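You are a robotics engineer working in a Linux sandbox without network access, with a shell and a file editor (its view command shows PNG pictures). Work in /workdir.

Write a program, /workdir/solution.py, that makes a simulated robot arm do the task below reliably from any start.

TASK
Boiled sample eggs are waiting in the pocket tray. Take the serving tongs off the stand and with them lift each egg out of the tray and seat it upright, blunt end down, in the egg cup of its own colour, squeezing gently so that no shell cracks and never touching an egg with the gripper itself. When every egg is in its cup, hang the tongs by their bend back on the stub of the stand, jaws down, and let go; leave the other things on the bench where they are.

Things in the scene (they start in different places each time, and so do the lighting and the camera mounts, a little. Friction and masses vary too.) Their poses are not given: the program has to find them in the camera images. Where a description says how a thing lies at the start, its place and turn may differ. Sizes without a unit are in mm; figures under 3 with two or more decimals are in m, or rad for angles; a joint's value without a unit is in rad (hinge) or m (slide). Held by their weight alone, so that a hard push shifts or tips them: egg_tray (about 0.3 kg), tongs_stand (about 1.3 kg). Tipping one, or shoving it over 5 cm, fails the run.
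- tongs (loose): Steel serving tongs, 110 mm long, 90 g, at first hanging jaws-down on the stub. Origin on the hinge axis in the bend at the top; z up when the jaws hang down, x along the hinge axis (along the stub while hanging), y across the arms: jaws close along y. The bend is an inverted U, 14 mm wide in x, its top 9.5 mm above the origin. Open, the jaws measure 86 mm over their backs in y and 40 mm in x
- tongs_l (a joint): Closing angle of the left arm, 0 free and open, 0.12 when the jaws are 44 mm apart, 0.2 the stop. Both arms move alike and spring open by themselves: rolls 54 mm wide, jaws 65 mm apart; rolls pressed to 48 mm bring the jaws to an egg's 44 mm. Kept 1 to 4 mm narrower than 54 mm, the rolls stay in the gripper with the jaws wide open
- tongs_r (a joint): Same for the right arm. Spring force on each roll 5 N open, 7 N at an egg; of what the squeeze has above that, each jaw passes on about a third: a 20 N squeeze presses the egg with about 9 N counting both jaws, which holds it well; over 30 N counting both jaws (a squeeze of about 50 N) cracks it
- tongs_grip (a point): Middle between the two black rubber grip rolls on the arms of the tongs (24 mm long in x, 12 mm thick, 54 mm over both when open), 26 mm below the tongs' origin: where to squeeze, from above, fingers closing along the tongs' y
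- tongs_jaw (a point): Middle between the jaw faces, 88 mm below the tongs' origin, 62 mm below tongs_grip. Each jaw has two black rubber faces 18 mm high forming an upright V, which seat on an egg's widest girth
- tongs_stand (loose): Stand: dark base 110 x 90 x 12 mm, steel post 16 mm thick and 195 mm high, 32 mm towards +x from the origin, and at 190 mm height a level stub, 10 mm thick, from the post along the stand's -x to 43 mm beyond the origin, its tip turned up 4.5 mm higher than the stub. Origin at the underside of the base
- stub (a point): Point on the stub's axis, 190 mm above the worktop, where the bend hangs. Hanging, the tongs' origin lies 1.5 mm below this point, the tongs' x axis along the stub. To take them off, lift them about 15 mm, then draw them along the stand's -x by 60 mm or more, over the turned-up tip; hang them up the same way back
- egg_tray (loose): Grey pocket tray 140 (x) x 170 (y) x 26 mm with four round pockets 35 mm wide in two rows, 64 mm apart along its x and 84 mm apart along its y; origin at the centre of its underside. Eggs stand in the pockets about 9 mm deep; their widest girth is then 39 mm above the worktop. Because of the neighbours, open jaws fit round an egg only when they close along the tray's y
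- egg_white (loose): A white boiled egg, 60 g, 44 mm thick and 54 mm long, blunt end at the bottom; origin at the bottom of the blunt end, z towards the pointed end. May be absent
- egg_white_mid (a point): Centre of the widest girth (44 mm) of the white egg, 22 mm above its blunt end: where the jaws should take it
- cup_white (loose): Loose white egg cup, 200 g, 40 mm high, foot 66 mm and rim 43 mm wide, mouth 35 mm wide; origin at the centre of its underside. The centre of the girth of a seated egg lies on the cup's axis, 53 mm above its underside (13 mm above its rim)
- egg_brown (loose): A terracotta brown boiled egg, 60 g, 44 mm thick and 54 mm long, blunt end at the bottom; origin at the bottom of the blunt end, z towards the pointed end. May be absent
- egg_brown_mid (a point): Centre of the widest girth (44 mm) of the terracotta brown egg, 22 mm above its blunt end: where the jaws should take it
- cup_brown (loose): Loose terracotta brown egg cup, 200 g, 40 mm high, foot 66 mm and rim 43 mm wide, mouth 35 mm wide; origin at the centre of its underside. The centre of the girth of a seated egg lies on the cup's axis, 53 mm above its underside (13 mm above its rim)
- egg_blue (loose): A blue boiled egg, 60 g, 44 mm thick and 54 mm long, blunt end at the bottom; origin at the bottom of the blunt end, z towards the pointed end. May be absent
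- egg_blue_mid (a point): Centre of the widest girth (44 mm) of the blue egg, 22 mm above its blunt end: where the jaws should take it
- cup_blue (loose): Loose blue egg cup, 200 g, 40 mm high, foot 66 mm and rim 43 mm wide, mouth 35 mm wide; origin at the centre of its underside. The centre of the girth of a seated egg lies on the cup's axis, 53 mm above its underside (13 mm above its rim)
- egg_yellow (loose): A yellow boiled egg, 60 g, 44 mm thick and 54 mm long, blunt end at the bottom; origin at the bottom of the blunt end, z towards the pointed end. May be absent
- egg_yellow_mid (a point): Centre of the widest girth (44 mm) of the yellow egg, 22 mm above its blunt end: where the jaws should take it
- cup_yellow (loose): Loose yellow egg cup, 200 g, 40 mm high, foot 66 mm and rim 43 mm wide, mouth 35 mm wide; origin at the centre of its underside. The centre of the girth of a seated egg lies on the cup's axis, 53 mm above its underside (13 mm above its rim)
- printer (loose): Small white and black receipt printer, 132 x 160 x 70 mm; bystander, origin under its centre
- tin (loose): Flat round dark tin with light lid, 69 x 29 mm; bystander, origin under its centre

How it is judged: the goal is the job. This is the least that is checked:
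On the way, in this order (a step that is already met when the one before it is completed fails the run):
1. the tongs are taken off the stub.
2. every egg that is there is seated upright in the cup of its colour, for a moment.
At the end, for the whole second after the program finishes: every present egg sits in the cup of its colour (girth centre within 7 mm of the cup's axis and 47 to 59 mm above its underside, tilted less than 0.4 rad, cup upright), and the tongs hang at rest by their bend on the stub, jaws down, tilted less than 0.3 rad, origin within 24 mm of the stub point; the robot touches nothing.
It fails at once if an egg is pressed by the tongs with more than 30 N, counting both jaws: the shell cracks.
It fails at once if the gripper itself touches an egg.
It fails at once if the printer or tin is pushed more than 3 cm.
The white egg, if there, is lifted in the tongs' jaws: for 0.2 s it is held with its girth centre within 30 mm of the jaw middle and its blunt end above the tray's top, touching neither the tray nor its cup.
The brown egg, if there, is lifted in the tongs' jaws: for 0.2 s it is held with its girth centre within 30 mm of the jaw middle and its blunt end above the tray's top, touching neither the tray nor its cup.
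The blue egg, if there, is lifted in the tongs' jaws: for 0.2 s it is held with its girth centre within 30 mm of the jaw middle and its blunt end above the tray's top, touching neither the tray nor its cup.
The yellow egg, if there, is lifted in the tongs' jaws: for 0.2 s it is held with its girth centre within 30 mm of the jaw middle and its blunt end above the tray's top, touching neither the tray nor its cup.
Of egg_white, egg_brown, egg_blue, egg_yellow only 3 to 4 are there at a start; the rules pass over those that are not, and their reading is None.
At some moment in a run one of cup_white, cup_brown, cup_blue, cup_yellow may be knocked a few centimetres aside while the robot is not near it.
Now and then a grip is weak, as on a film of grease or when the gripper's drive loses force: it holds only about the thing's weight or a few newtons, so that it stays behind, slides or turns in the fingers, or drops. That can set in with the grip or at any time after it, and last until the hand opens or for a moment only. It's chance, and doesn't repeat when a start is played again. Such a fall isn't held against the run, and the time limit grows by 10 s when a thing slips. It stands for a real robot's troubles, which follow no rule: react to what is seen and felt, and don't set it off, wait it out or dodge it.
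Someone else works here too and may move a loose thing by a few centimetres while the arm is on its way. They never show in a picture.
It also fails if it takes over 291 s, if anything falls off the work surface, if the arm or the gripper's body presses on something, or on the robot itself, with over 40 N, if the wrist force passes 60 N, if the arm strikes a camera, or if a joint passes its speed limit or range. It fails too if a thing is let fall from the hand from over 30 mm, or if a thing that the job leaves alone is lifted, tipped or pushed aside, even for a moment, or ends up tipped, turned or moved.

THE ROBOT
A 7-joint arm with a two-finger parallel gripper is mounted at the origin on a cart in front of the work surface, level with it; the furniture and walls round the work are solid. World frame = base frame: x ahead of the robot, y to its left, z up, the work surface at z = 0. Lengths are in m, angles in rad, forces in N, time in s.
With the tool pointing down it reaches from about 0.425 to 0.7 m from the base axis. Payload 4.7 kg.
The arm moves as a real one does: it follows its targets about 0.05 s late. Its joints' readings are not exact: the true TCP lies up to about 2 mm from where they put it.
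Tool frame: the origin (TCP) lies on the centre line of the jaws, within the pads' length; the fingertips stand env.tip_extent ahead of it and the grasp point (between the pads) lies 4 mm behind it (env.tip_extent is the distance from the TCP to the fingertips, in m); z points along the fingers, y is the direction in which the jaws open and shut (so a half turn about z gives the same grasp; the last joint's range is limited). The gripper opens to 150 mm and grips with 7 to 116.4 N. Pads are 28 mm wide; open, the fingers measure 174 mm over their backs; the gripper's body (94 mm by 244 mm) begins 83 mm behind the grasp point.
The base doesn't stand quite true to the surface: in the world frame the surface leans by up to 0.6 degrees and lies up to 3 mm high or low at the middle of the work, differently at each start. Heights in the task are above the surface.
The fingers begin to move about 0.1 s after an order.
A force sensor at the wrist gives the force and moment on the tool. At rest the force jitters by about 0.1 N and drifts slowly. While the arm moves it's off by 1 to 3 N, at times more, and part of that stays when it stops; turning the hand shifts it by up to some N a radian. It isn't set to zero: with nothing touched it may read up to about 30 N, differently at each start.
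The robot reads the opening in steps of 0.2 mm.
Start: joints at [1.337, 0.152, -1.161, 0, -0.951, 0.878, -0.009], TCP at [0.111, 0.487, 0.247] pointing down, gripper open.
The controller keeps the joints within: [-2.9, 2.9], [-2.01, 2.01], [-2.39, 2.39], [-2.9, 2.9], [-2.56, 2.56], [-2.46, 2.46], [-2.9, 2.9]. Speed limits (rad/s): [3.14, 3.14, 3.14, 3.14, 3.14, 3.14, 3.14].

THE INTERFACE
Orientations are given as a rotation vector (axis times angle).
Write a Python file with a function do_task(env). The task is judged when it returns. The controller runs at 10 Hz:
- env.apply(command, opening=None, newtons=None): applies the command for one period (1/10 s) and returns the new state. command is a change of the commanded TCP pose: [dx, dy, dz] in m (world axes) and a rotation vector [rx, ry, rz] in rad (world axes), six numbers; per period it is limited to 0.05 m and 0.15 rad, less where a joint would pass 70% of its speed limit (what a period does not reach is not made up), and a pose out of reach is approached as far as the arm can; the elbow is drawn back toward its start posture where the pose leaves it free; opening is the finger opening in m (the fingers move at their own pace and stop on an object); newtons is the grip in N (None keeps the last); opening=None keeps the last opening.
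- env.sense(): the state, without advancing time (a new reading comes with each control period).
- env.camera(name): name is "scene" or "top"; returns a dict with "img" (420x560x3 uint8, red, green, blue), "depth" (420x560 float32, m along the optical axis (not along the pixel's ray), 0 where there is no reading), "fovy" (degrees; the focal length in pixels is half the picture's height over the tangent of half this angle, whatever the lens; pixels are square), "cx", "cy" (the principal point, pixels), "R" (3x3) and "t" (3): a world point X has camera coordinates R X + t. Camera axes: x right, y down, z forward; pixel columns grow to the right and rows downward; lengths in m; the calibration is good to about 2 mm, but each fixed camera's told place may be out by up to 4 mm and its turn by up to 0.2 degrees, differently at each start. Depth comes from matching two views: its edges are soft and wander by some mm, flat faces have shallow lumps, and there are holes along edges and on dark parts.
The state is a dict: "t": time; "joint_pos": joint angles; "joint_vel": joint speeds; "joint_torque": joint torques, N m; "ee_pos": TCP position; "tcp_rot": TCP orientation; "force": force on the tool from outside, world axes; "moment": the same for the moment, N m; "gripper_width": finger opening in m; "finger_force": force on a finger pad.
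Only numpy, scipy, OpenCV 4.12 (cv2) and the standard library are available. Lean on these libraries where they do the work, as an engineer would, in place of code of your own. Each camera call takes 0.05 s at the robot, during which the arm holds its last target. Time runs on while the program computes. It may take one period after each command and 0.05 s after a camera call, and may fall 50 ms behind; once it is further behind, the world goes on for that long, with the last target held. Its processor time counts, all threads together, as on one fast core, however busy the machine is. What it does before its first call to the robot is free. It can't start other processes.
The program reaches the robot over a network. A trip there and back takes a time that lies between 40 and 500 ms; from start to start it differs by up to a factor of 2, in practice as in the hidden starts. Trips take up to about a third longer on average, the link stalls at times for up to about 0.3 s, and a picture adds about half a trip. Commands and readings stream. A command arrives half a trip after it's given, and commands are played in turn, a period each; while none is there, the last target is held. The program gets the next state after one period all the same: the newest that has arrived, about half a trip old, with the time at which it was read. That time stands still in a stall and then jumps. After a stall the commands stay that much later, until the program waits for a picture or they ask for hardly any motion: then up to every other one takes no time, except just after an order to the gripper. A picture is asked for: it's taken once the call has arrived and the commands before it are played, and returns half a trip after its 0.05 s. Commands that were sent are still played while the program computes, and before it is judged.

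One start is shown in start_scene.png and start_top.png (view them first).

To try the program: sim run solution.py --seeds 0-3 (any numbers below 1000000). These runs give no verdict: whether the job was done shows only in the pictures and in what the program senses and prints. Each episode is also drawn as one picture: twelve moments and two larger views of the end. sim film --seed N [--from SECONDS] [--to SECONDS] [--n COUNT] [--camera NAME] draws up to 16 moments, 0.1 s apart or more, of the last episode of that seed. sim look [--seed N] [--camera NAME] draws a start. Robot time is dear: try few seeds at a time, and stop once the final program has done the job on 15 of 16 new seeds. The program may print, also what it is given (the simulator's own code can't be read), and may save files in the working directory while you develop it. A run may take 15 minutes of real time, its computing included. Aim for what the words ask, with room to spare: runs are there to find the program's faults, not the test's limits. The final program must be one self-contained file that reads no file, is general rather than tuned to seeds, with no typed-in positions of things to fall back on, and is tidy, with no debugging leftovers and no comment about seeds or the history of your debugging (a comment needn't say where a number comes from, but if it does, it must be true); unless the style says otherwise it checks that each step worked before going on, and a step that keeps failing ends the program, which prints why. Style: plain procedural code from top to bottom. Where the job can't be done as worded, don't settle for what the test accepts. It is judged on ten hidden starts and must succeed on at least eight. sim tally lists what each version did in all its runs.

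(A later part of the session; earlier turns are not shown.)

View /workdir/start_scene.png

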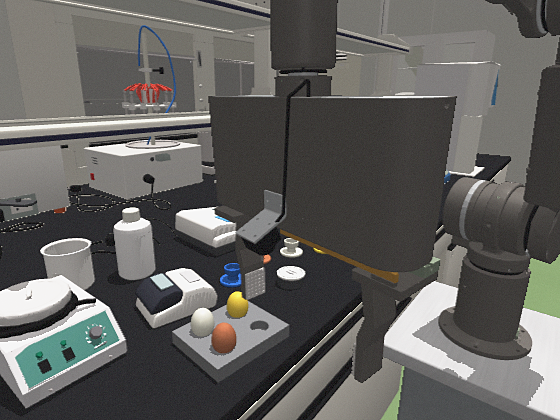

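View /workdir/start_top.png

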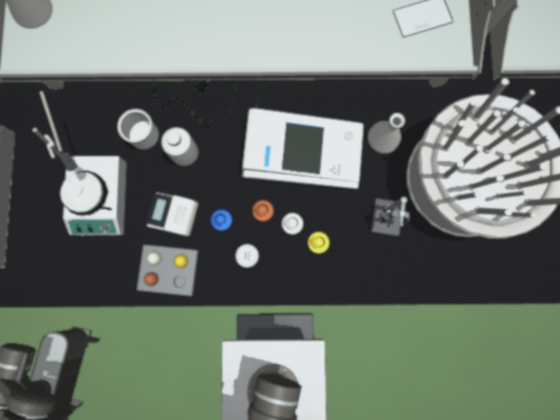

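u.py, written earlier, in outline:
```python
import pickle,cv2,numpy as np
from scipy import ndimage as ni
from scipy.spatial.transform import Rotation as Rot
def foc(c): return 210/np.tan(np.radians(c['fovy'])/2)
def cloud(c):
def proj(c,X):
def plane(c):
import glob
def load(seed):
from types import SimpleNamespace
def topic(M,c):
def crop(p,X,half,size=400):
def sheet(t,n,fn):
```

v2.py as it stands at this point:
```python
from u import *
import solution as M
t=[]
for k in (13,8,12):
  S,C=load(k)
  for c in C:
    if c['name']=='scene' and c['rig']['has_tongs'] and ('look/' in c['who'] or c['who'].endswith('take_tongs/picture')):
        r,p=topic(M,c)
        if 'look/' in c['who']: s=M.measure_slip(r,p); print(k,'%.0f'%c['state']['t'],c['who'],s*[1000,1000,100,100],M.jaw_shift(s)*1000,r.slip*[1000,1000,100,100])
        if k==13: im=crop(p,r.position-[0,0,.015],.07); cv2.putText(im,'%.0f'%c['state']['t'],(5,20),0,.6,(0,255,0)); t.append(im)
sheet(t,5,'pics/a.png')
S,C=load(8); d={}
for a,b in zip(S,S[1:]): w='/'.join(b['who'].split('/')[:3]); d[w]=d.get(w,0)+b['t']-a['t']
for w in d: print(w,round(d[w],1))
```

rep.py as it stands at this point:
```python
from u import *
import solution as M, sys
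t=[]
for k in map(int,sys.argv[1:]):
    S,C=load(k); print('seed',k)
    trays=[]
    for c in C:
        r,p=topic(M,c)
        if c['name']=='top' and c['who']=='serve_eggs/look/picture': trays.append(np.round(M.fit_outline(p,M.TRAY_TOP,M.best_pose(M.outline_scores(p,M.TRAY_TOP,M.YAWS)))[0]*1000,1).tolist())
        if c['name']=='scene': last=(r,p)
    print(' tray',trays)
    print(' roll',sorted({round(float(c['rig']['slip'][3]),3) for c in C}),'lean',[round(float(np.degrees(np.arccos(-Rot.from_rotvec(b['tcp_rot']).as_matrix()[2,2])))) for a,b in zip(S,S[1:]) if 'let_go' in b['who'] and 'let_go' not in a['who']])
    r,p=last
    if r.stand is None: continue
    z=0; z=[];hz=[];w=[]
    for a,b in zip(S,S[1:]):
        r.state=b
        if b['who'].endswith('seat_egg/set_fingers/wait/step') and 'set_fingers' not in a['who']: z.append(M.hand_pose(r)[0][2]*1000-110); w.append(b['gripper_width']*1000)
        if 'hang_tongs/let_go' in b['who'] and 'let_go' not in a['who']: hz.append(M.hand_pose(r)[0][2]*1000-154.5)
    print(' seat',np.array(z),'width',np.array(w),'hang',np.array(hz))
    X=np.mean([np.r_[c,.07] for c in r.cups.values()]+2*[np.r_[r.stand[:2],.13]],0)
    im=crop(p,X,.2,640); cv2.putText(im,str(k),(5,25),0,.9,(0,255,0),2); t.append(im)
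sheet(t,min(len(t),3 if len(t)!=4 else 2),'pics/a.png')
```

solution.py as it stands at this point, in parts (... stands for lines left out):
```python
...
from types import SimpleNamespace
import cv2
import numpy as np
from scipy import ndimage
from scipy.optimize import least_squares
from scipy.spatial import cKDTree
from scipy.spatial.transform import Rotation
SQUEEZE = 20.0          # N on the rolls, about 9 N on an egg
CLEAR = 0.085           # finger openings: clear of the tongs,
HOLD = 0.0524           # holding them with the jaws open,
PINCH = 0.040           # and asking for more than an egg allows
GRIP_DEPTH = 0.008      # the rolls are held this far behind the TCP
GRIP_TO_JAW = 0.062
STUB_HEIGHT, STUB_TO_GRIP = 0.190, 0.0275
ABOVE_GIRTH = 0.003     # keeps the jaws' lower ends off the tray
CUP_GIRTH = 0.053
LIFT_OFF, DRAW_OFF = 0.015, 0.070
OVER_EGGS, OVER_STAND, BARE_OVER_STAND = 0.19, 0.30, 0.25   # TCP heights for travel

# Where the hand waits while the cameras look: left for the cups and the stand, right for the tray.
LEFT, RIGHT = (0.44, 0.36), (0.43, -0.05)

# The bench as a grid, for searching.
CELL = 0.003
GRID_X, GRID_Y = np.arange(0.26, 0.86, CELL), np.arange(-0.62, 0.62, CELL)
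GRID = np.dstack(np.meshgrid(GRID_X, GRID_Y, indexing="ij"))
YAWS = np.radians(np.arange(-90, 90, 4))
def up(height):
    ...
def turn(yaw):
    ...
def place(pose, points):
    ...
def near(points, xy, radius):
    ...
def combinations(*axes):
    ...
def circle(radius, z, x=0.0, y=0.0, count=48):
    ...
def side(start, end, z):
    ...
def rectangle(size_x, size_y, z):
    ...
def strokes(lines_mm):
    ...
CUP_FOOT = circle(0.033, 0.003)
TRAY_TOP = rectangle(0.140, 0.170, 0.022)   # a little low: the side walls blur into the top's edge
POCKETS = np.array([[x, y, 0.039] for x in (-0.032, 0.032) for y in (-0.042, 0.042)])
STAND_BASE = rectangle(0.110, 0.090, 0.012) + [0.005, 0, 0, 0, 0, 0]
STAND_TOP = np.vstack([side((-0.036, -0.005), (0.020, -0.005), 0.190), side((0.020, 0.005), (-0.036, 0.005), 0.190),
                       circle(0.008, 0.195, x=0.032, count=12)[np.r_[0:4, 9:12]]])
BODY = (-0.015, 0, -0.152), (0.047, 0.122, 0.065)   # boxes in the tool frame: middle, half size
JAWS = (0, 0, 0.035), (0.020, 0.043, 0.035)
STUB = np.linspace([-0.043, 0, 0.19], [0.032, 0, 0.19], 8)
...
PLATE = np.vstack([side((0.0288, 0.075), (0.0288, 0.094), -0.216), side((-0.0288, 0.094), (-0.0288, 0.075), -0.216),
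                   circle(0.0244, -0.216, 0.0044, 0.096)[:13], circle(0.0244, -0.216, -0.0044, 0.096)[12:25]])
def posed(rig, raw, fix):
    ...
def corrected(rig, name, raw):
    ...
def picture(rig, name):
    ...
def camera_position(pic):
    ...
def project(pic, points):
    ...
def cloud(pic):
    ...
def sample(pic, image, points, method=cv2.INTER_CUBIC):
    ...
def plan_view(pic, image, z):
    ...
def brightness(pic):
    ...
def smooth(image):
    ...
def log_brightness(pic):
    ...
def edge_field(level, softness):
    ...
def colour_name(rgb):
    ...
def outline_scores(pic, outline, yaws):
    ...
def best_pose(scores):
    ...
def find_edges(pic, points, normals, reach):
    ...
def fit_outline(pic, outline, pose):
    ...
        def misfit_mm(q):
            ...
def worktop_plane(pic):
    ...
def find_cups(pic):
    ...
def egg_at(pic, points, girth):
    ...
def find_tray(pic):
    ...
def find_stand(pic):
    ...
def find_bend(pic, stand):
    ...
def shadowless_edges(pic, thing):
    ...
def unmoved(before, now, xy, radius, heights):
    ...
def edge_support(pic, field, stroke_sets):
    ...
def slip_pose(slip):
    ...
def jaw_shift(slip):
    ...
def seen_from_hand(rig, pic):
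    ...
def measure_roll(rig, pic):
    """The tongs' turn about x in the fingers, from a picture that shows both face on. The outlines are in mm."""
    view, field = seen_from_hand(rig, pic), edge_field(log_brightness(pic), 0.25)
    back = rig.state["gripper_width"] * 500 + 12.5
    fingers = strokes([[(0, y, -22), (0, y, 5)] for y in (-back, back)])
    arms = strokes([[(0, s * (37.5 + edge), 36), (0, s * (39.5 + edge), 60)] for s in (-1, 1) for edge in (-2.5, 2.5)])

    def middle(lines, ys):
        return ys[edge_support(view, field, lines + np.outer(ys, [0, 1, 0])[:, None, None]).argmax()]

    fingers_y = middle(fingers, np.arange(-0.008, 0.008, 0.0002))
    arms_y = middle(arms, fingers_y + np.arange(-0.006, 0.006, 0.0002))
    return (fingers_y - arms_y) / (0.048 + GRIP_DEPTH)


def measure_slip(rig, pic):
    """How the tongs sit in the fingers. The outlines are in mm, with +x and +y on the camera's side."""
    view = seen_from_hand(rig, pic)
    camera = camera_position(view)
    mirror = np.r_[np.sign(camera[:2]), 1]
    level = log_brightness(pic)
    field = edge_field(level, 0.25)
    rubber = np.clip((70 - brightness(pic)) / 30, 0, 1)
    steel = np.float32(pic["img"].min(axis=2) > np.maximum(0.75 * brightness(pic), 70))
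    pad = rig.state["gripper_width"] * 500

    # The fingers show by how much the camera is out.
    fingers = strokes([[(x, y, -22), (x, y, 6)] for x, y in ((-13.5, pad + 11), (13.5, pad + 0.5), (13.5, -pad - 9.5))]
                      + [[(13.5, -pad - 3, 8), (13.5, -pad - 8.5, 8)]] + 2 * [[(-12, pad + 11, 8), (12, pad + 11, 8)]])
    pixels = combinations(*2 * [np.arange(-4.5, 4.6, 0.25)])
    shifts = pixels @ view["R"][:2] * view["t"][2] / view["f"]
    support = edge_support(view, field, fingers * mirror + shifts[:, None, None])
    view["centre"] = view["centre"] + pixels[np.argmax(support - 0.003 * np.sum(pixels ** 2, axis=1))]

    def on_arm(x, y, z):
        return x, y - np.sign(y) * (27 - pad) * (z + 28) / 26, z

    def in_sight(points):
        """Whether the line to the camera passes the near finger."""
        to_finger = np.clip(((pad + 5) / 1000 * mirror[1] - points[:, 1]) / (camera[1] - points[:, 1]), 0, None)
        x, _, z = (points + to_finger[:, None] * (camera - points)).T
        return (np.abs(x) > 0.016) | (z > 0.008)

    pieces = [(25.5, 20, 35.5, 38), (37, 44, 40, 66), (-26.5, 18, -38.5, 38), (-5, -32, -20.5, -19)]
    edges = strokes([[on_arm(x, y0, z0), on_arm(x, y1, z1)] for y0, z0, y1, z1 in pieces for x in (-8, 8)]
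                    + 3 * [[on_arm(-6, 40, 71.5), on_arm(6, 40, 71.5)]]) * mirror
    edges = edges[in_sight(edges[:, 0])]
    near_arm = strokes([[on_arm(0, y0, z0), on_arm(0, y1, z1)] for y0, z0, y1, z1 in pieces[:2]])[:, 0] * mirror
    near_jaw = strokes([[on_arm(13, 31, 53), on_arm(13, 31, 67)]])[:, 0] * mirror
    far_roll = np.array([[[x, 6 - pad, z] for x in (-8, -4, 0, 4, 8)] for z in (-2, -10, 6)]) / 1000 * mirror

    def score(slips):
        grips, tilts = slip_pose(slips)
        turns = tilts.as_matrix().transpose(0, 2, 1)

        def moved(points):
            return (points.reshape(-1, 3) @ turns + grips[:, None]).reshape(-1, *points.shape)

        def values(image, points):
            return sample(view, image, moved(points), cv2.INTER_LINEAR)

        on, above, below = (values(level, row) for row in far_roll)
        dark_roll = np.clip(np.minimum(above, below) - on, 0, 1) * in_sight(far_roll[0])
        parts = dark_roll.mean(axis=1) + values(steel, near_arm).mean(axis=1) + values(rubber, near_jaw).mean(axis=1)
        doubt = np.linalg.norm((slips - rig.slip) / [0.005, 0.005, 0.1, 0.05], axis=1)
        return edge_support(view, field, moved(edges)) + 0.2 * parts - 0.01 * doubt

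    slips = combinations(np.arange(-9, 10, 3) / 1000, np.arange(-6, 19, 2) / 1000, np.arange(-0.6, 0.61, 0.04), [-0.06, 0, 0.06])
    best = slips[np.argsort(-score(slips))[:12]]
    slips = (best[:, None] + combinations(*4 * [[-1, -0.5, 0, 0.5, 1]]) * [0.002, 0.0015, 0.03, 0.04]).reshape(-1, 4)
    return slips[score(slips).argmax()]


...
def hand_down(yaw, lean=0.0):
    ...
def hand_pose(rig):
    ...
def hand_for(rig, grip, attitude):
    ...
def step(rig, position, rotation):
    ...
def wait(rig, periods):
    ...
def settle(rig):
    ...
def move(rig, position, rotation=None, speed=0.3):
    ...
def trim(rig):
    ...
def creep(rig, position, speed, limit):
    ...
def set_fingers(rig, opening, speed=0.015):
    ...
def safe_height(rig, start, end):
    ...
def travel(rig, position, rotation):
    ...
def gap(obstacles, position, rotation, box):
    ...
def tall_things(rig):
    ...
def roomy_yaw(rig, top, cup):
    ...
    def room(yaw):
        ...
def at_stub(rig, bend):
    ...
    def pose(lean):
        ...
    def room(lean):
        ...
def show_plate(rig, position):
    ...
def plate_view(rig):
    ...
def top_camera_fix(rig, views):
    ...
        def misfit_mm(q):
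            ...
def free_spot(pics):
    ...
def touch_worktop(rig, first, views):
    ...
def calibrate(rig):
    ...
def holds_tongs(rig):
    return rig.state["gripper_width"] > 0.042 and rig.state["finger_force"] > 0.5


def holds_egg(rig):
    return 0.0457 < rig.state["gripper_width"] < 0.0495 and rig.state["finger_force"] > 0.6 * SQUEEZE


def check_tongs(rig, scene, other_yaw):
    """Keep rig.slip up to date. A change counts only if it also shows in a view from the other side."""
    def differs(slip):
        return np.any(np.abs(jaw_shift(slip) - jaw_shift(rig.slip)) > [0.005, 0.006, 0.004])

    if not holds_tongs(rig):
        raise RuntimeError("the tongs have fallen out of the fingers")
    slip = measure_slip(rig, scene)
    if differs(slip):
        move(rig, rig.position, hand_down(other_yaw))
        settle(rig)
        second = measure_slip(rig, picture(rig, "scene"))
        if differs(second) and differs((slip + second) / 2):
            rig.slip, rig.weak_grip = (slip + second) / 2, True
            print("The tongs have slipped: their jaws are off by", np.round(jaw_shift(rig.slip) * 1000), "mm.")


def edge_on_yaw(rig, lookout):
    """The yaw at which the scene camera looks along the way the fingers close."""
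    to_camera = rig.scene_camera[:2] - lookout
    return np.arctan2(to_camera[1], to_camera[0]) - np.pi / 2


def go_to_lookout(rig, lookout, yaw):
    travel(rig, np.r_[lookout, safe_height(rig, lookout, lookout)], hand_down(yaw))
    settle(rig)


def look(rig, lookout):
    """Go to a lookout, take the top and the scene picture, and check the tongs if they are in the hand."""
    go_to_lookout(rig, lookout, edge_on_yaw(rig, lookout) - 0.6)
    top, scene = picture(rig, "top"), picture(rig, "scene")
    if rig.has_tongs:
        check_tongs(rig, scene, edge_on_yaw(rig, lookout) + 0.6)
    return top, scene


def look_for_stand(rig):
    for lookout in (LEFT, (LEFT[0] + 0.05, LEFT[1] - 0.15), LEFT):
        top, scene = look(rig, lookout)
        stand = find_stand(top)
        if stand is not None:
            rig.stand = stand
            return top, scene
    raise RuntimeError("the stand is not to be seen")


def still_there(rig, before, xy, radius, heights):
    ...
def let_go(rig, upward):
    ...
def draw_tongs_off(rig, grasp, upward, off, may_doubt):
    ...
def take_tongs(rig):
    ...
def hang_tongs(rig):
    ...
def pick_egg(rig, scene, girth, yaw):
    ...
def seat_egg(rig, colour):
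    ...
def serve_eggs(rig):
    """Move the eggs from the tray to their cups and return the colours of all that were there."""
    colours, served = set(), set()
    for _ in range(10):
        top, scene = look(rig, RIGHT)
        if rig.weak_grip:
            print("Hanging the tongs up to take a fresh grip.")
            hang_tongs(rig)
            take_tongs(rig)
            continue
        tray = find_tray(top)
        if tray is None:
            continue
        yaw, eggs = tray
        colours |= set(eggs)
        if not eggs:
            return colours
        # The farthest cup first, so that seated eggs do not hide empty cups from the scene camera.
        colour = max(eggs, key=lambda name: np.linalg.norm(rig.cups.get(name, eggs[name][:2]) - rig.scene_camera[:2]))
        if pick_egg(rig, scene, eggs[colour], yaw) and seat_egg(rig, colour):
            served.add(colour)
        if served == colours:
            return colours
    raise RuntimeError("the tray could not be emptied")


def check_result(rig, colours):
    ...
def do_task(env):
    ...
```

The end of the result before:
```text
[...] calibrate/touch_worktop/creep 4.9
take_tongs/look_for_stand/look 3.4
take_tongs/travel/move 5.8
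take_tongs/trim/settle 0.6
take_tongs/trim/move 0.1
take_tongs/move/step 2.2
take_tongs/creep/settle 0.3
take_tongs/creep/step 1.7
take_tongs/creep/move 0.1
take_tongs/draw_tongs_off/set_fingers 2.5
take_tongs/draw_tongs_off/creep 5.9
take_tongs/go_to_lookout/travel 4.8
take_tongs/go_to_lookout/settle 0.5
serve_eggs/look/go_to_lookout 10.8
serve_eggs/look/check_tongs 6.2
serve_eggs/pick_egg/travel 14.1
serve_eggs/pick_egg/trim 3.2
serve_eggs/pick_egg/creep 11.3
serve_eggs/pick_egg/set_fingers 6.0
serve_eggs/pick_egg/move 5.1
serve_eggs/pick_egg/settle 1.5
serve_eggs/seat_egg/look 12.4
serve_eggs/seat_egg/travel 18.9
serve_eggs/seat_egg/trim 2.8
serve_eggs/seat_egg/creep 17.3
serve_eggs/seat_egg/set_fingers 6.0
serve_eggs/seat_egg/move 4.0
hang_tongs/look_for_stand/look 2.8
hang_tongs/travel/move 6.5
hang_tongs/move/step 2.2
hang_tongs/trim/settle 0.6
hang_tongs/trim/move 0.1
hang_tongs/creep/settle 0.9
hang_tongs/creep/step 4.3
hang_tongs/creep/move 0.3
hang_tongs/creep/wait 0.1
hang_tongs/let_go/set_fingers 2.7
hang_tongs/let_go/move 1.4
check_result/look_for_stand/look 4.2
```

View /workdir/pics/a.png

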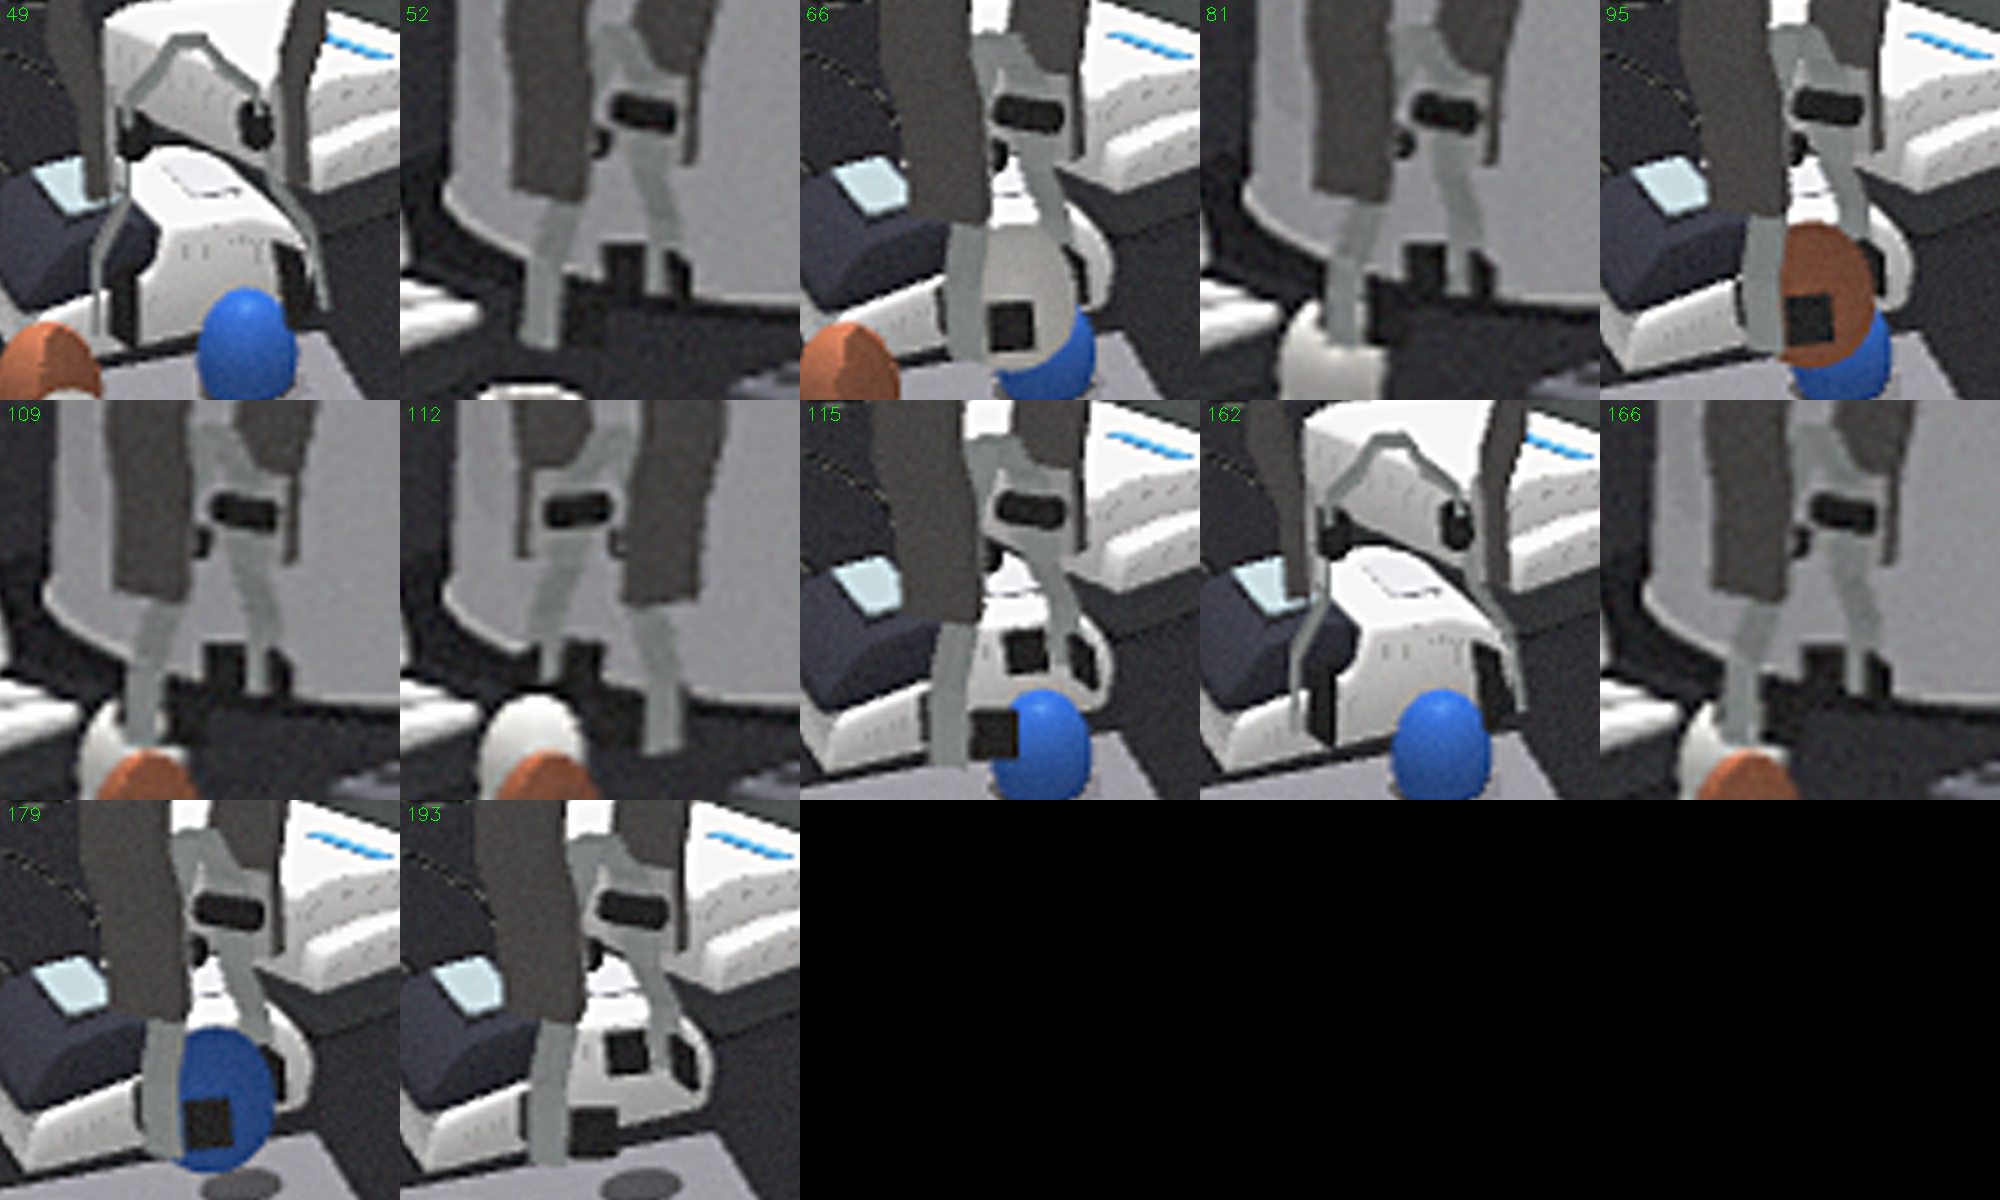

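```bash
cd /workdir; cat > v2.py <<'E'
from u import *
import solution as M
t=[]
for k in (8,11,12,13):
  S,C=load(k)
  i=[i for i,s in enumerate(S) if 'pick_egg/set_f' in s['who'] and 'set_f' not in S[i-1]['who']]
  for j in i:
      R=Rot.from_rotvec(S[j]['tcp_rot']); print(k,'defl',R.inv().apply(S[j+14]['ee_pos']-S[j]['ee_pos'])*1000,'F',R.inv().apply(S[j+14]['force']-S[j]['force']))
  for c in C:
    if c['name']=='scene' and c['who'].endswith('take_tongs/picture'):
        r,p=topic(M,c); v=M.seen_from_hand(r,p); print(M.camera_position(v),M.measure_roll(r,p))
        a,z=np.meshgrid(np.arange(-55,55,1/6),np.arange(-55,75,1/6))
        im=M.sample(v,p['img'][...,::-1].copy(),np.dstack([0*a,a,z])/1000); im=(255*(im/255)**.7).astype('u1')
        for g in range(-50,60,10): cv2.line(im,((g+55)*6,0),((g+55)*6,2000),(0,200,0) if g else (0,0,255))
        t.append(im)
sheet(t,3,'pics/a.png')
E
python3 v2.py
```

View /workdir/pics/a.png

```text
8 defl [-0.87 -2.53 -0.31] F [-0.59 -1.88 -1.24]
8 defl [-1.09 -2.07 -0.29] F [-0.68 -0.9  -1.27]
8 defl [-0.64 -1.82 -0.14] F [-0.16 -0.76 -0.55]
8 defl [-0.34  0.15 -0.08] F [-0.52 -0.9   0.04]
[ 0.65 -0.   -0.27] 0.010714285714285881
11 defl [-0.77 -0.06 -0.2 ] F [-0.87 -0.86 -1.19]
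11 defl [-0.52 -0.14 -0.22] F [-1.16  0.14 -0.76]
11 defl [-1.   -0.9   0.05] F [-0.79  0.34  1.55]
11 defl [-1.4  -0.78 -0.03] F [-1.07  0.27  0.19]
[ 0.65  0.   -0.27] -0.028571428571428335
12 defl [-0.21 -0.07 -0.05] F [ 0.75 -0.61 -0.36]
12 defl [-0.07 -0.27  0.03] F [ 0.78 -1.01 -0.36]
12 defl [-0.2  -0.03 -0.12] F [ 0.53 -0.63 -0.81]
12 defl [-0.42 -0.05 -0.03] F [ 0.46 -0.68 -0.45]
[ 0.63 -0.   -0.26] 0.04285714285714297
13 defl [-0.83 -0.69  0.03] F [-0.18 -1.41 -0.82]
13 defl [ 0.16 -0.69  0.18] F [-0.1  -0.52 -0.02]
13 defl [-0.02  0.3  -0.06] F [-0.04 -0.79 -0.32]
[ 0.63 -0.   -0.25] 0.0500000000000001
[ 0.63 -0.   -0.25] 0.017857142857143012
```

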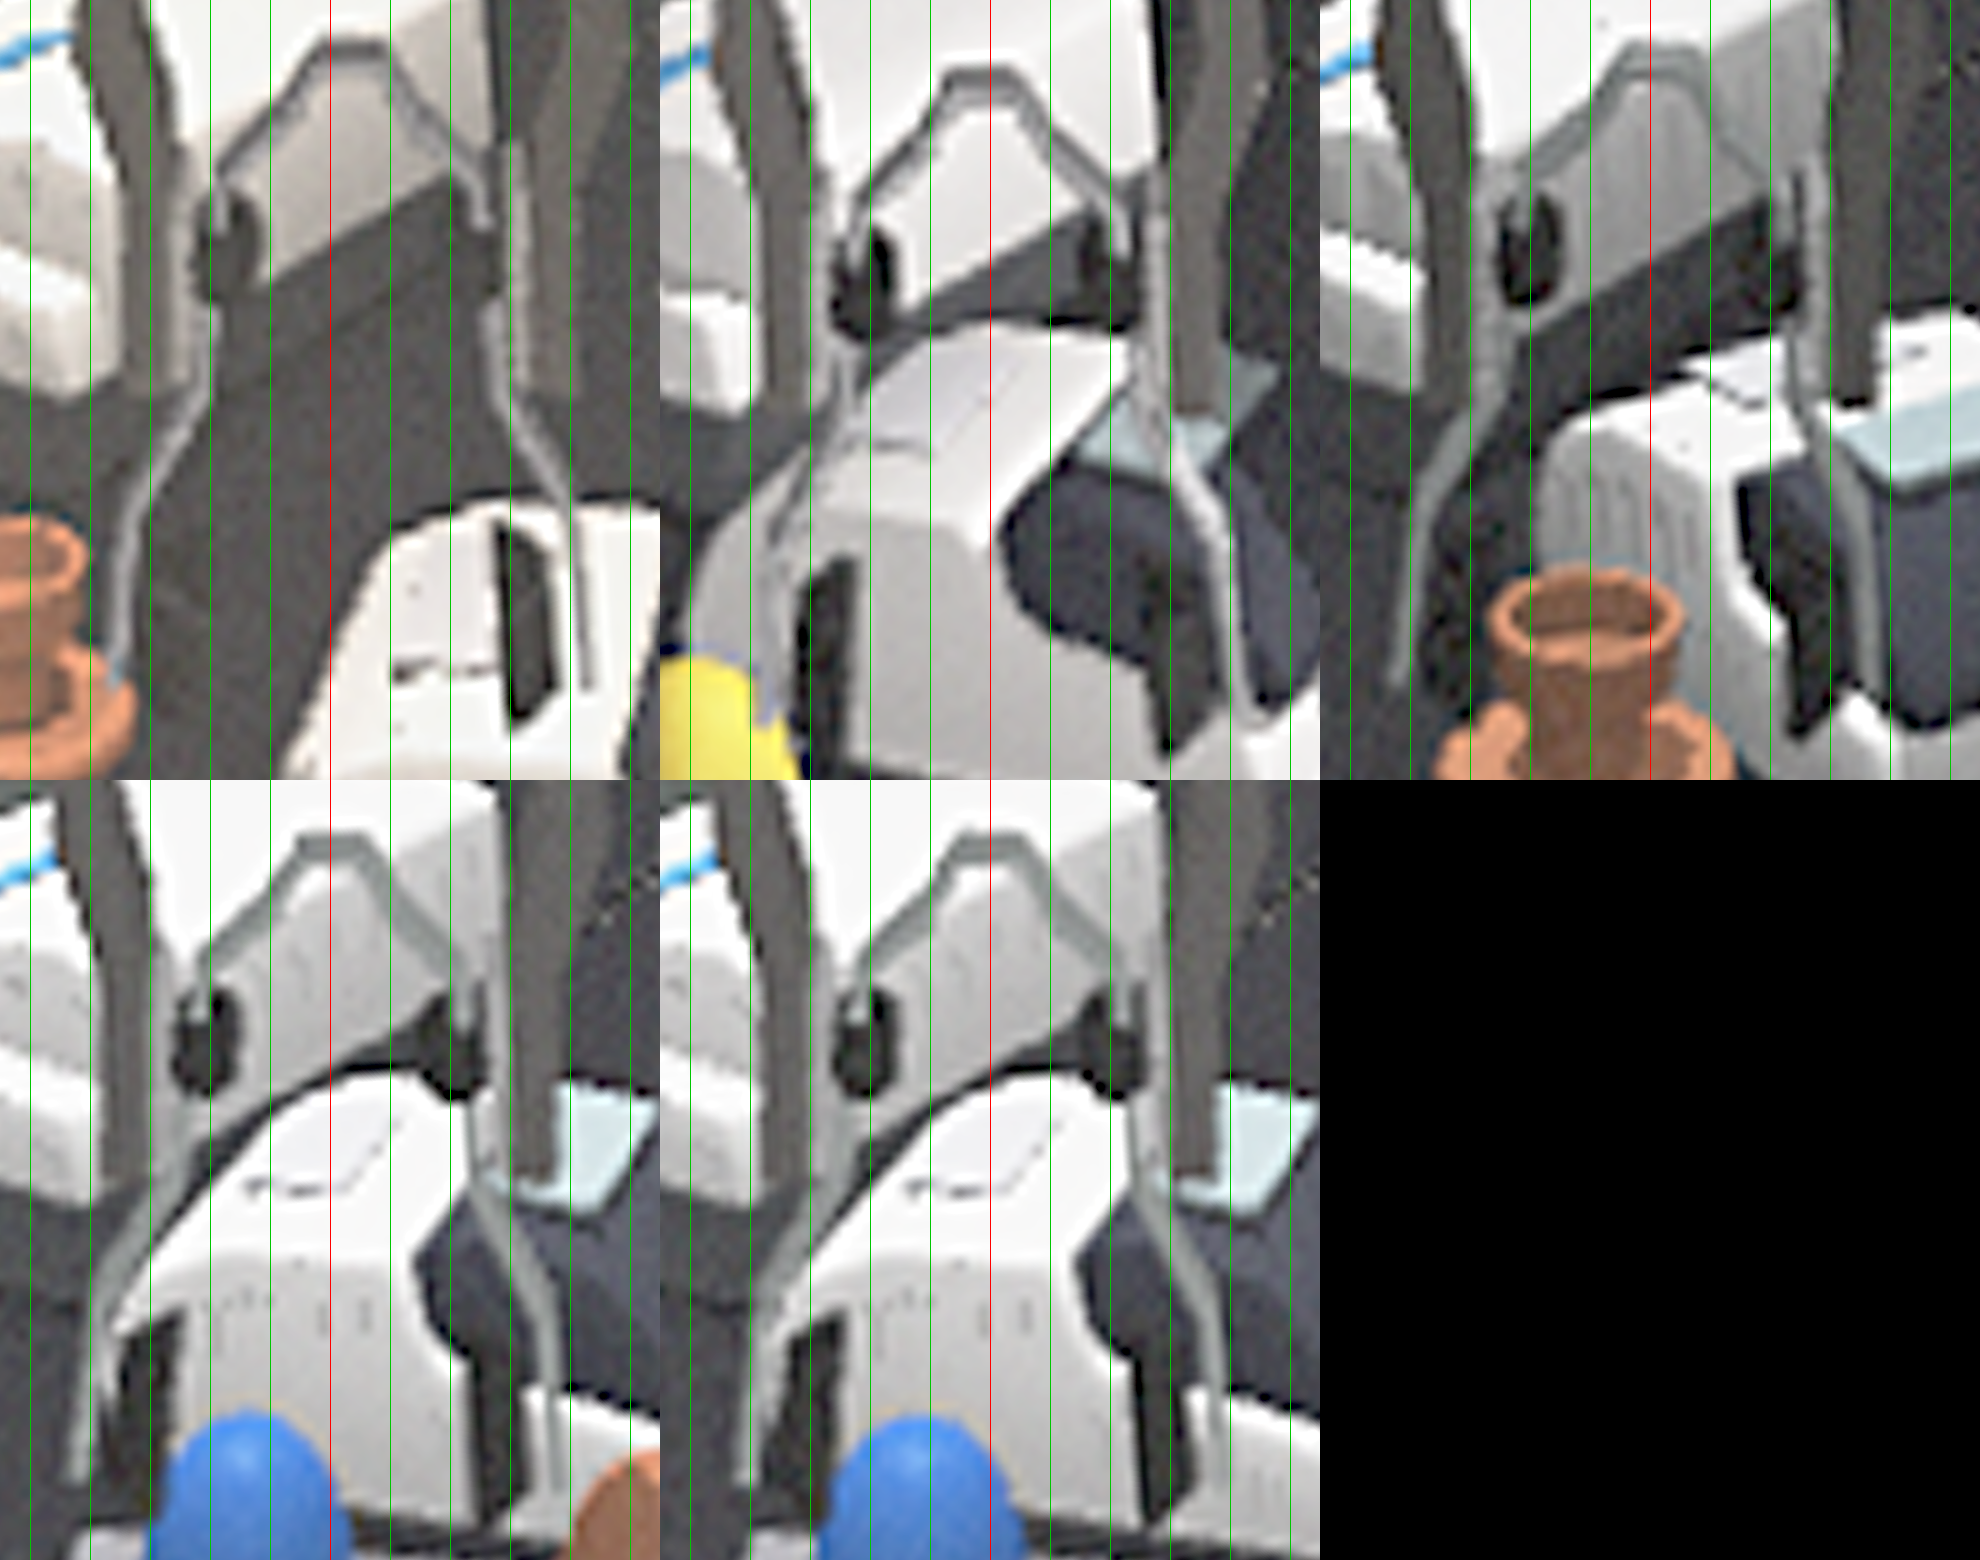

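```bash
cd /workdir; python3 - <<'E'
s=open('solution.py').read()
def rep(a,b):
    global s
    assert s.count(a)>=1,a
    s=s.replace(a,b)
def between(a,b,new):
    global s
    i=s.index(a); j=s.index(b,i); s=s[:i]+new+s[j:]
between('    back = rig.state["gripper_width"] * 500 + 12.5','    def middle','''    pad = rig.state["gripper_width"] * 500
    fingers = strokes([[(0, s * (pad + y), -20), (0, s * (pad + y), 5)] for s in (-1, 1) for y in (3.2, 3.2, 12)])
    arms = strokes([[(0, s * y0, 38), (0, s * y1, 59)] for s in (-1, 1) for y0, y1 in ((35.8, 37.6), (39.8, 41.6), (23.8, 25))])

''')
rep("fingers_y + np.arange(-0.006, 0.006, 0.0002)","fingers_y + np.arange(-0.005, 0.005, 0.0002)")
between("def check_tongs","def edge_on_yaw","")
between("def look(rig","def look_for_stand",'''def check_tongs(rig, scene):
    """Keep rig.slip up to date. A change counts only if two close views, one from either side, show it too."""
    def differs(slip):
        return np.any(np.abs(jaw_shift(slip) - jaw_shift(rig.slip)) > [0.006, 0.007, 0.0035])

    if not holds_tongs(rig):
        raise RuntimeError("the tongs have fallen out of the fingers")
    if not differs(measure_slip(rig, scene)):
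        return
    slips = []
    for angle in (0.6, -0.6):
        go_to_lookout(rig, LEFT, edge_on_yaw(rig, LEFT) + angle)
        slips.append(measure_slip(rig, picture(rig, "scene")))
    if differs(np.mean(slips, axis=0)):
        rig.slip, rig.weak_grip = np.mean(slips, axis=0), True
        print("The tongs have slipped: their jaws are off by", np.round(jaw_shift(rig.slip) * 1000), "mm.")


def look(rig, lookout):
    """Go to a lookout, take the top and the scene picture, and check the tongs if they are in the hand."""
    go_to_lookout(rig, lookout, edge_on_yaw(rig, lookout) - 0.6)
    top, scene = picture(rig, "top"), picture(rig, "scene")
    if rig.has_tongs:
        check_tongs(rig, scene)
    return top, scene


''')
rep('''        if rig.weak_grip:
''','''        time_left = TIME_LIMIT - rig.state["t"] - FINISH_TIME - EGG_TIME * (len(colours - served) or 4)
        if rig.weak_grip and time_left > REGRIP_TIME:
''')
rep("\n# Where the hand waits","TIME_LIMIT, EGG_TIME, REGRIP_TIME, FINISH_TIME = 291, 31, 55, 30   # s, the last three roughly\n\n# Where the hand waits")
open('solution.py','w').write(s)
E
cat > v2.py <<'E'
from u import *
import solution as M
for k in (8,11,12,13,0,1,2,4):
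  S,C=load(k)
  cs=[c for c in C if c['name']=='scene' and c['who'].endswith('take_tongs/picture')] or [c for c in C if c['name']=='scene' and c['tag']=='inspect'][2:3]
  for c in cs:
    r,p=topic(M,c); o=[]
    for d in ((0,0),(.3,0),(-.3,.5),(.6,-.8),(-1,1)):
        o.append(M.measure_roll(r,{**p,'centre':p['centre']+d}))
    print(k,np.array(o)*100)
E
python3 v2.py
```

```text
8 [-0.36 -0.71 -0.71 -1.43 -0.71]
11 [-3.21 -2.86 -3.21 -2.86 -3.21]
12 [3.93 3.57 3.93 3.57 4.64]
13 [3.93 3.57 3.93 3.93 3.93]
13 [2.5  2.86 2.5  2.86 2.5 ]
0 [1.07 0.71 1.07 0.36 1.07]
1 [-3.21 -3.21 -3.57 -3.21 -3.21]
2 [2.86 3.21 2.86 2.86 2.5 ]
4 [1.43 1.07 1.79 2.5  2.14]
```

```bash
cd /workdir; cat > go.sh <<'E'
#!/bin/bash
# usage: go.sh program seeds [injection]
D=dev$3.py; cat $1 ${3:+inj$3.txt} wrap.txt > $D
sim run $D --seeds $2 | tee out$3.txt | grep -v -E "^    log|drawn"
python3 - out$3.txt <<'P'
import re,os,sys
for l in open(sys.argv[1]):
    m=re.match(r'seed (\d+):',l)
    if m: seed=m[1]
    m=re.search(r'log (/\S+)',l)
    if m: os.system(f'rm -rf d/r{seed} d/r{seed}.pkl; mv {m[1]} d/r{seed}')
P
E
cat > injA.txt <<'E'

_creep=creep; _move=move; _n={'lift':0,'egg':0}
def creep(rig,position,speed,limit):
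    if limit==3.5 and not _n['lift']:
        _n['lift']=1; print('INJECT stay behind'); set_fingers(rig,0.0555); _creep(rig,rig.position+up(.009),speed,limit); set_fingers(rig,HOLD)
    return _creep(rig,position,speed,limit)
def move(rig,position,rotation=None,speed=0.3):
    _move(rig,position,rotation,speed)
    if speed==0.015 and not _n['egg']:
        _n['egg']=1; print('INJECT egg falls back'); set_fingers(rig,HOLD); set_fingers(rig,PINCH,.1)
E
cat > injB.txt <<'E'

_at=at_stub; _draw=draw_tongs_off; _n={'a':0}
def at_stub(rig,bend):
    p,r,u,o=_at(rig,bend); _n['a']+=1
    if _n['a']==1: print('INJECT slid 8 mm, turned 0.25'); return p+up(.008),r*Rotation.from_rotvec([0,.25,0]),u,o
    return p,r,u,o
def draw_tongs_off(rig,g,u,o,may_doubt): return _draw(rig,g,u,o,_n['a']>1)
E
sed 's/0,.25,0/0,-.15,0/; s/0.25/-0.15/' injB.txt > injC.txt; cat >> injC.txt <<'E'
_chk=check_tongs; _pick=pick_egg; _n['p']=0
def check_tongs(rig,scene):
    if _n['p']: _chk(rig,scene)
def pick_egg(rig,scene,girth,yaw):
    if _n['p']: return _pick(rig,scene,girth,yaw)
    _n['p']=1; old=rig.slip; rig.slip=old+[0,.008,.15,0]; r=_pick(rig,scene,girth,yaw); rig.slip=old; return r
E
./go.sh solution.py 14 A > oA & ./go.sh solution.py 15 B > oB & ./go.sh solution.py 16 C > oC & wait; cat oA oB oC; python3 rep.py 14 15 16
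```

View /workdir/pics/a.png

```text
seed 14: ran (227.67 s, 13.74 s of it while the program computed)
  peaks (forces smoothed over 0.04 s; joint_speed as a share of its limit): {'wrist_N': 17.48, 'joint_speed': 0.34}; upsets: ['cup_yellow knocked at 44.7 s']
  printed:
    INJECT stay behind
    The tongs did not come along: gripping them again.
    INJECT egg falls back
    The jaws did not get the egg: trying again.
    The thing at [ 0.414 -0.427] may have been moved: looking again.
    Done: the blue, white, yellow eggs are in their cups and the tongs hang on the stub.
1 run
seed 15: ran (249.04 s, 16.23 s of it while the program computed)
  peaks (forces smoothed over 0.04 s; joint_speed as a share of its limit): {'wrist_N': 14.72, 'joint_speed': 0.36}; upsets: ['cup_blue knocked at 32.0 s']
  printed:
    INJECT slid 8 mm, turned 0.25
    The tongs have slipped: their jaws are off by [-14.  -2.   5.] mm.
    Hanging the tongs up to take a fresh grip.
    Done: the blue, brown, white, yellow eggs are in their cups and the tongs hang on the stub.
1 run
seed 16: ran (5.37 s)
  peaks (forces smoothed over 0.04 s; joint_speed as a share of its limit): {'wrist_N': 6.38, 'joint_speed': 0.2}
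  printed:
    Stopped: the arm does not reach [0.38 0.25 0.25].
1 run
seed 14
 tray [[519.6, 295.8, 241.8], [519.7, 295.7, 241.3], [519.6, 295.7, 241.5], [518.7, 297.3, 224.2]]
 roll [0.0, 0.029] lean [1, 2]
 seat [ 0.62 -1.1  -2.73] width [47.12 47.12 47.12] hang [-2.66]
seed 15
 tray [[565.8, 356.9, -19.0], [565.8, 356.9, -18.9], [565.2, 355.7, -35.7], [563.3, 354.0, -41.2], [563.3, 354.0, -41.1]]
 roll [0.0, 0.03, 0.046] lean [12, 3]
 seat [ 0.39  0.73  1.65 -1.08] width [46.97 46.97 46.82 46.97] hang [ 7.5  -3.64]
seed 16
 tray []
 roll [0.0] lean []
 seat [] width [] hang []
```

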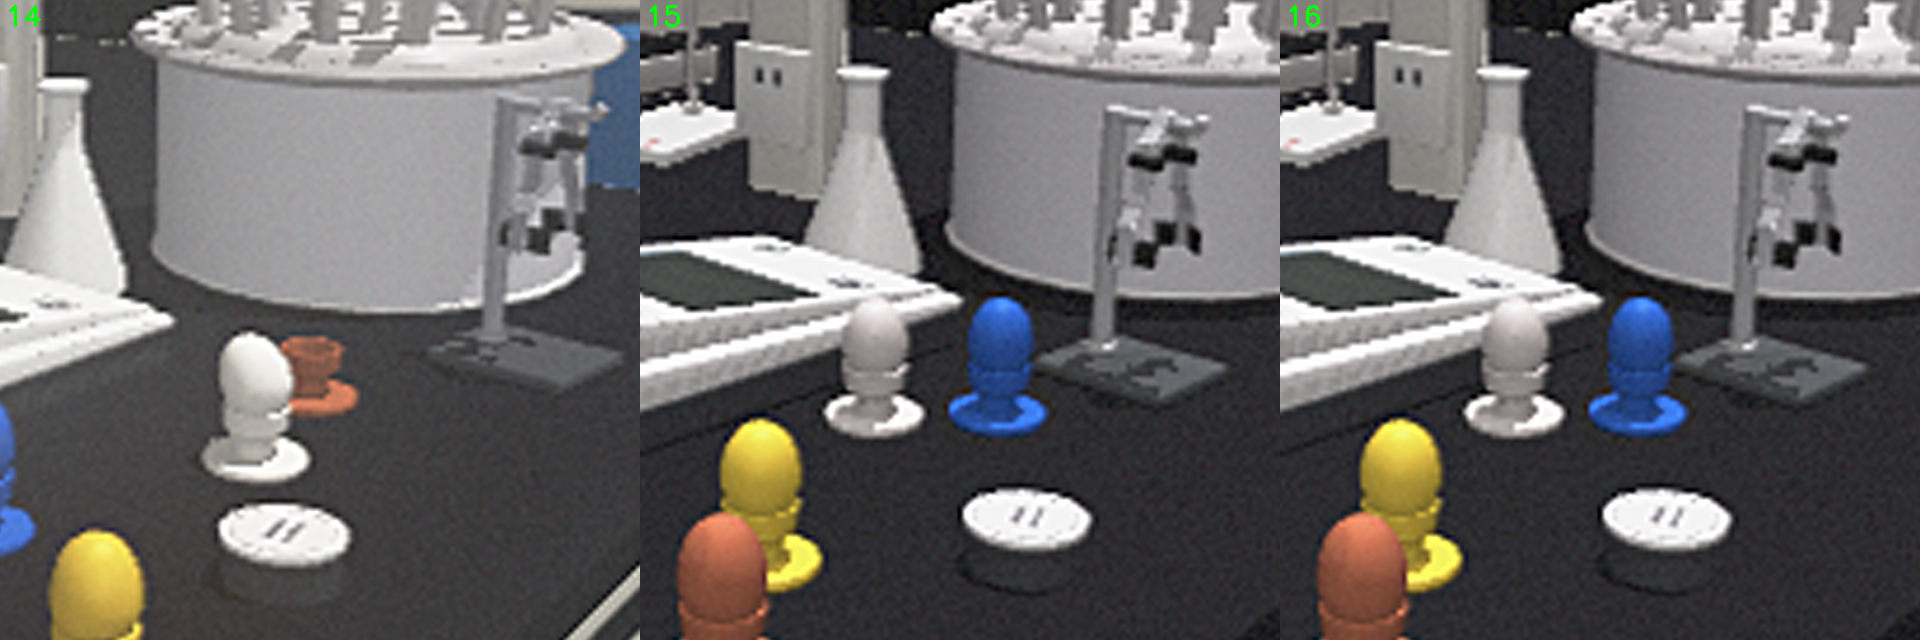

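```bash
cd /workdir; cat > v2.py <<'E'
from u import *
S,C=load(16)
for s in S[17:]: print('%.2f'%s['t'],s['who'],s['ee_pos']*1000,abs(s['joint_vel']).max().round(4))
E
python3 v2.py
```

```text
1.93 calibrate/show_plate/move/step [347.45 274.07 251.3 ] 0.3781
2.04 calibrate/show_plate/move/step [360.26 263.1  251.72] 0.2882
2.12 calibrate/show_plate/move/step [368.53 256.96 252.18] 0.2104
2.23 calibrate/show_plate/move/step [376.9  252.8  253.02] 0.1084
2.33 calibrate/trim/settle/wait/step [381.07 251.05 253.38] 0.0358
2.44 calibrate/trim/settle/wait/step [382.18 251.38 253.59] 0.0112
2.53 calibrate/trim/settle/wait/step [382.46 251.6  253.71] 0.0058
2.63 calibrate/trim/move/step [382.66 251.75 253.78] 0.0043
2.73 calibrate/trim/move/step [382.75 251.81 253.75] 0.0043
2.83 calibrate/trim/move/step [382.78 251.76 253.38] 0.0509
2.94 calibrate/trim/settle/wait/step [382.6  252.04 252.75] 0.0419
3.02 calibrate/trim/settle/wait/step [382.31 252.2  252.59] 0.0173
3.13 calibrate/trim/settle/wait/step [382.09 252.28 252.61] 0.0082
3.23 calibrate/trim/settle/wait/step [382.07 252.28 252.56] 0.0061
3.33 calibrate/trim/move/step [381.68 252.   251.86] 0.0221
3.42 calibrate/trim/move/step [381.2  251.66 251.17] 0.0276
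3.53 calibrate/trim/settle/wait/step [379.31 249.88 248.84] 0.0385
3.63 calibrate/trim/settle/wait/step [378.22 248.74 247.43] 0.0147
3.73 calibrate/trim/settle/wait/step [378.2  248.77 247.49] 0.0016
3.83 calibrate/trim/move/step [378.15 248.74 247.4 ] 0.0036
3.93 calibrate/trim/move/step [378.12 248.71 247.35] 0.0016
```

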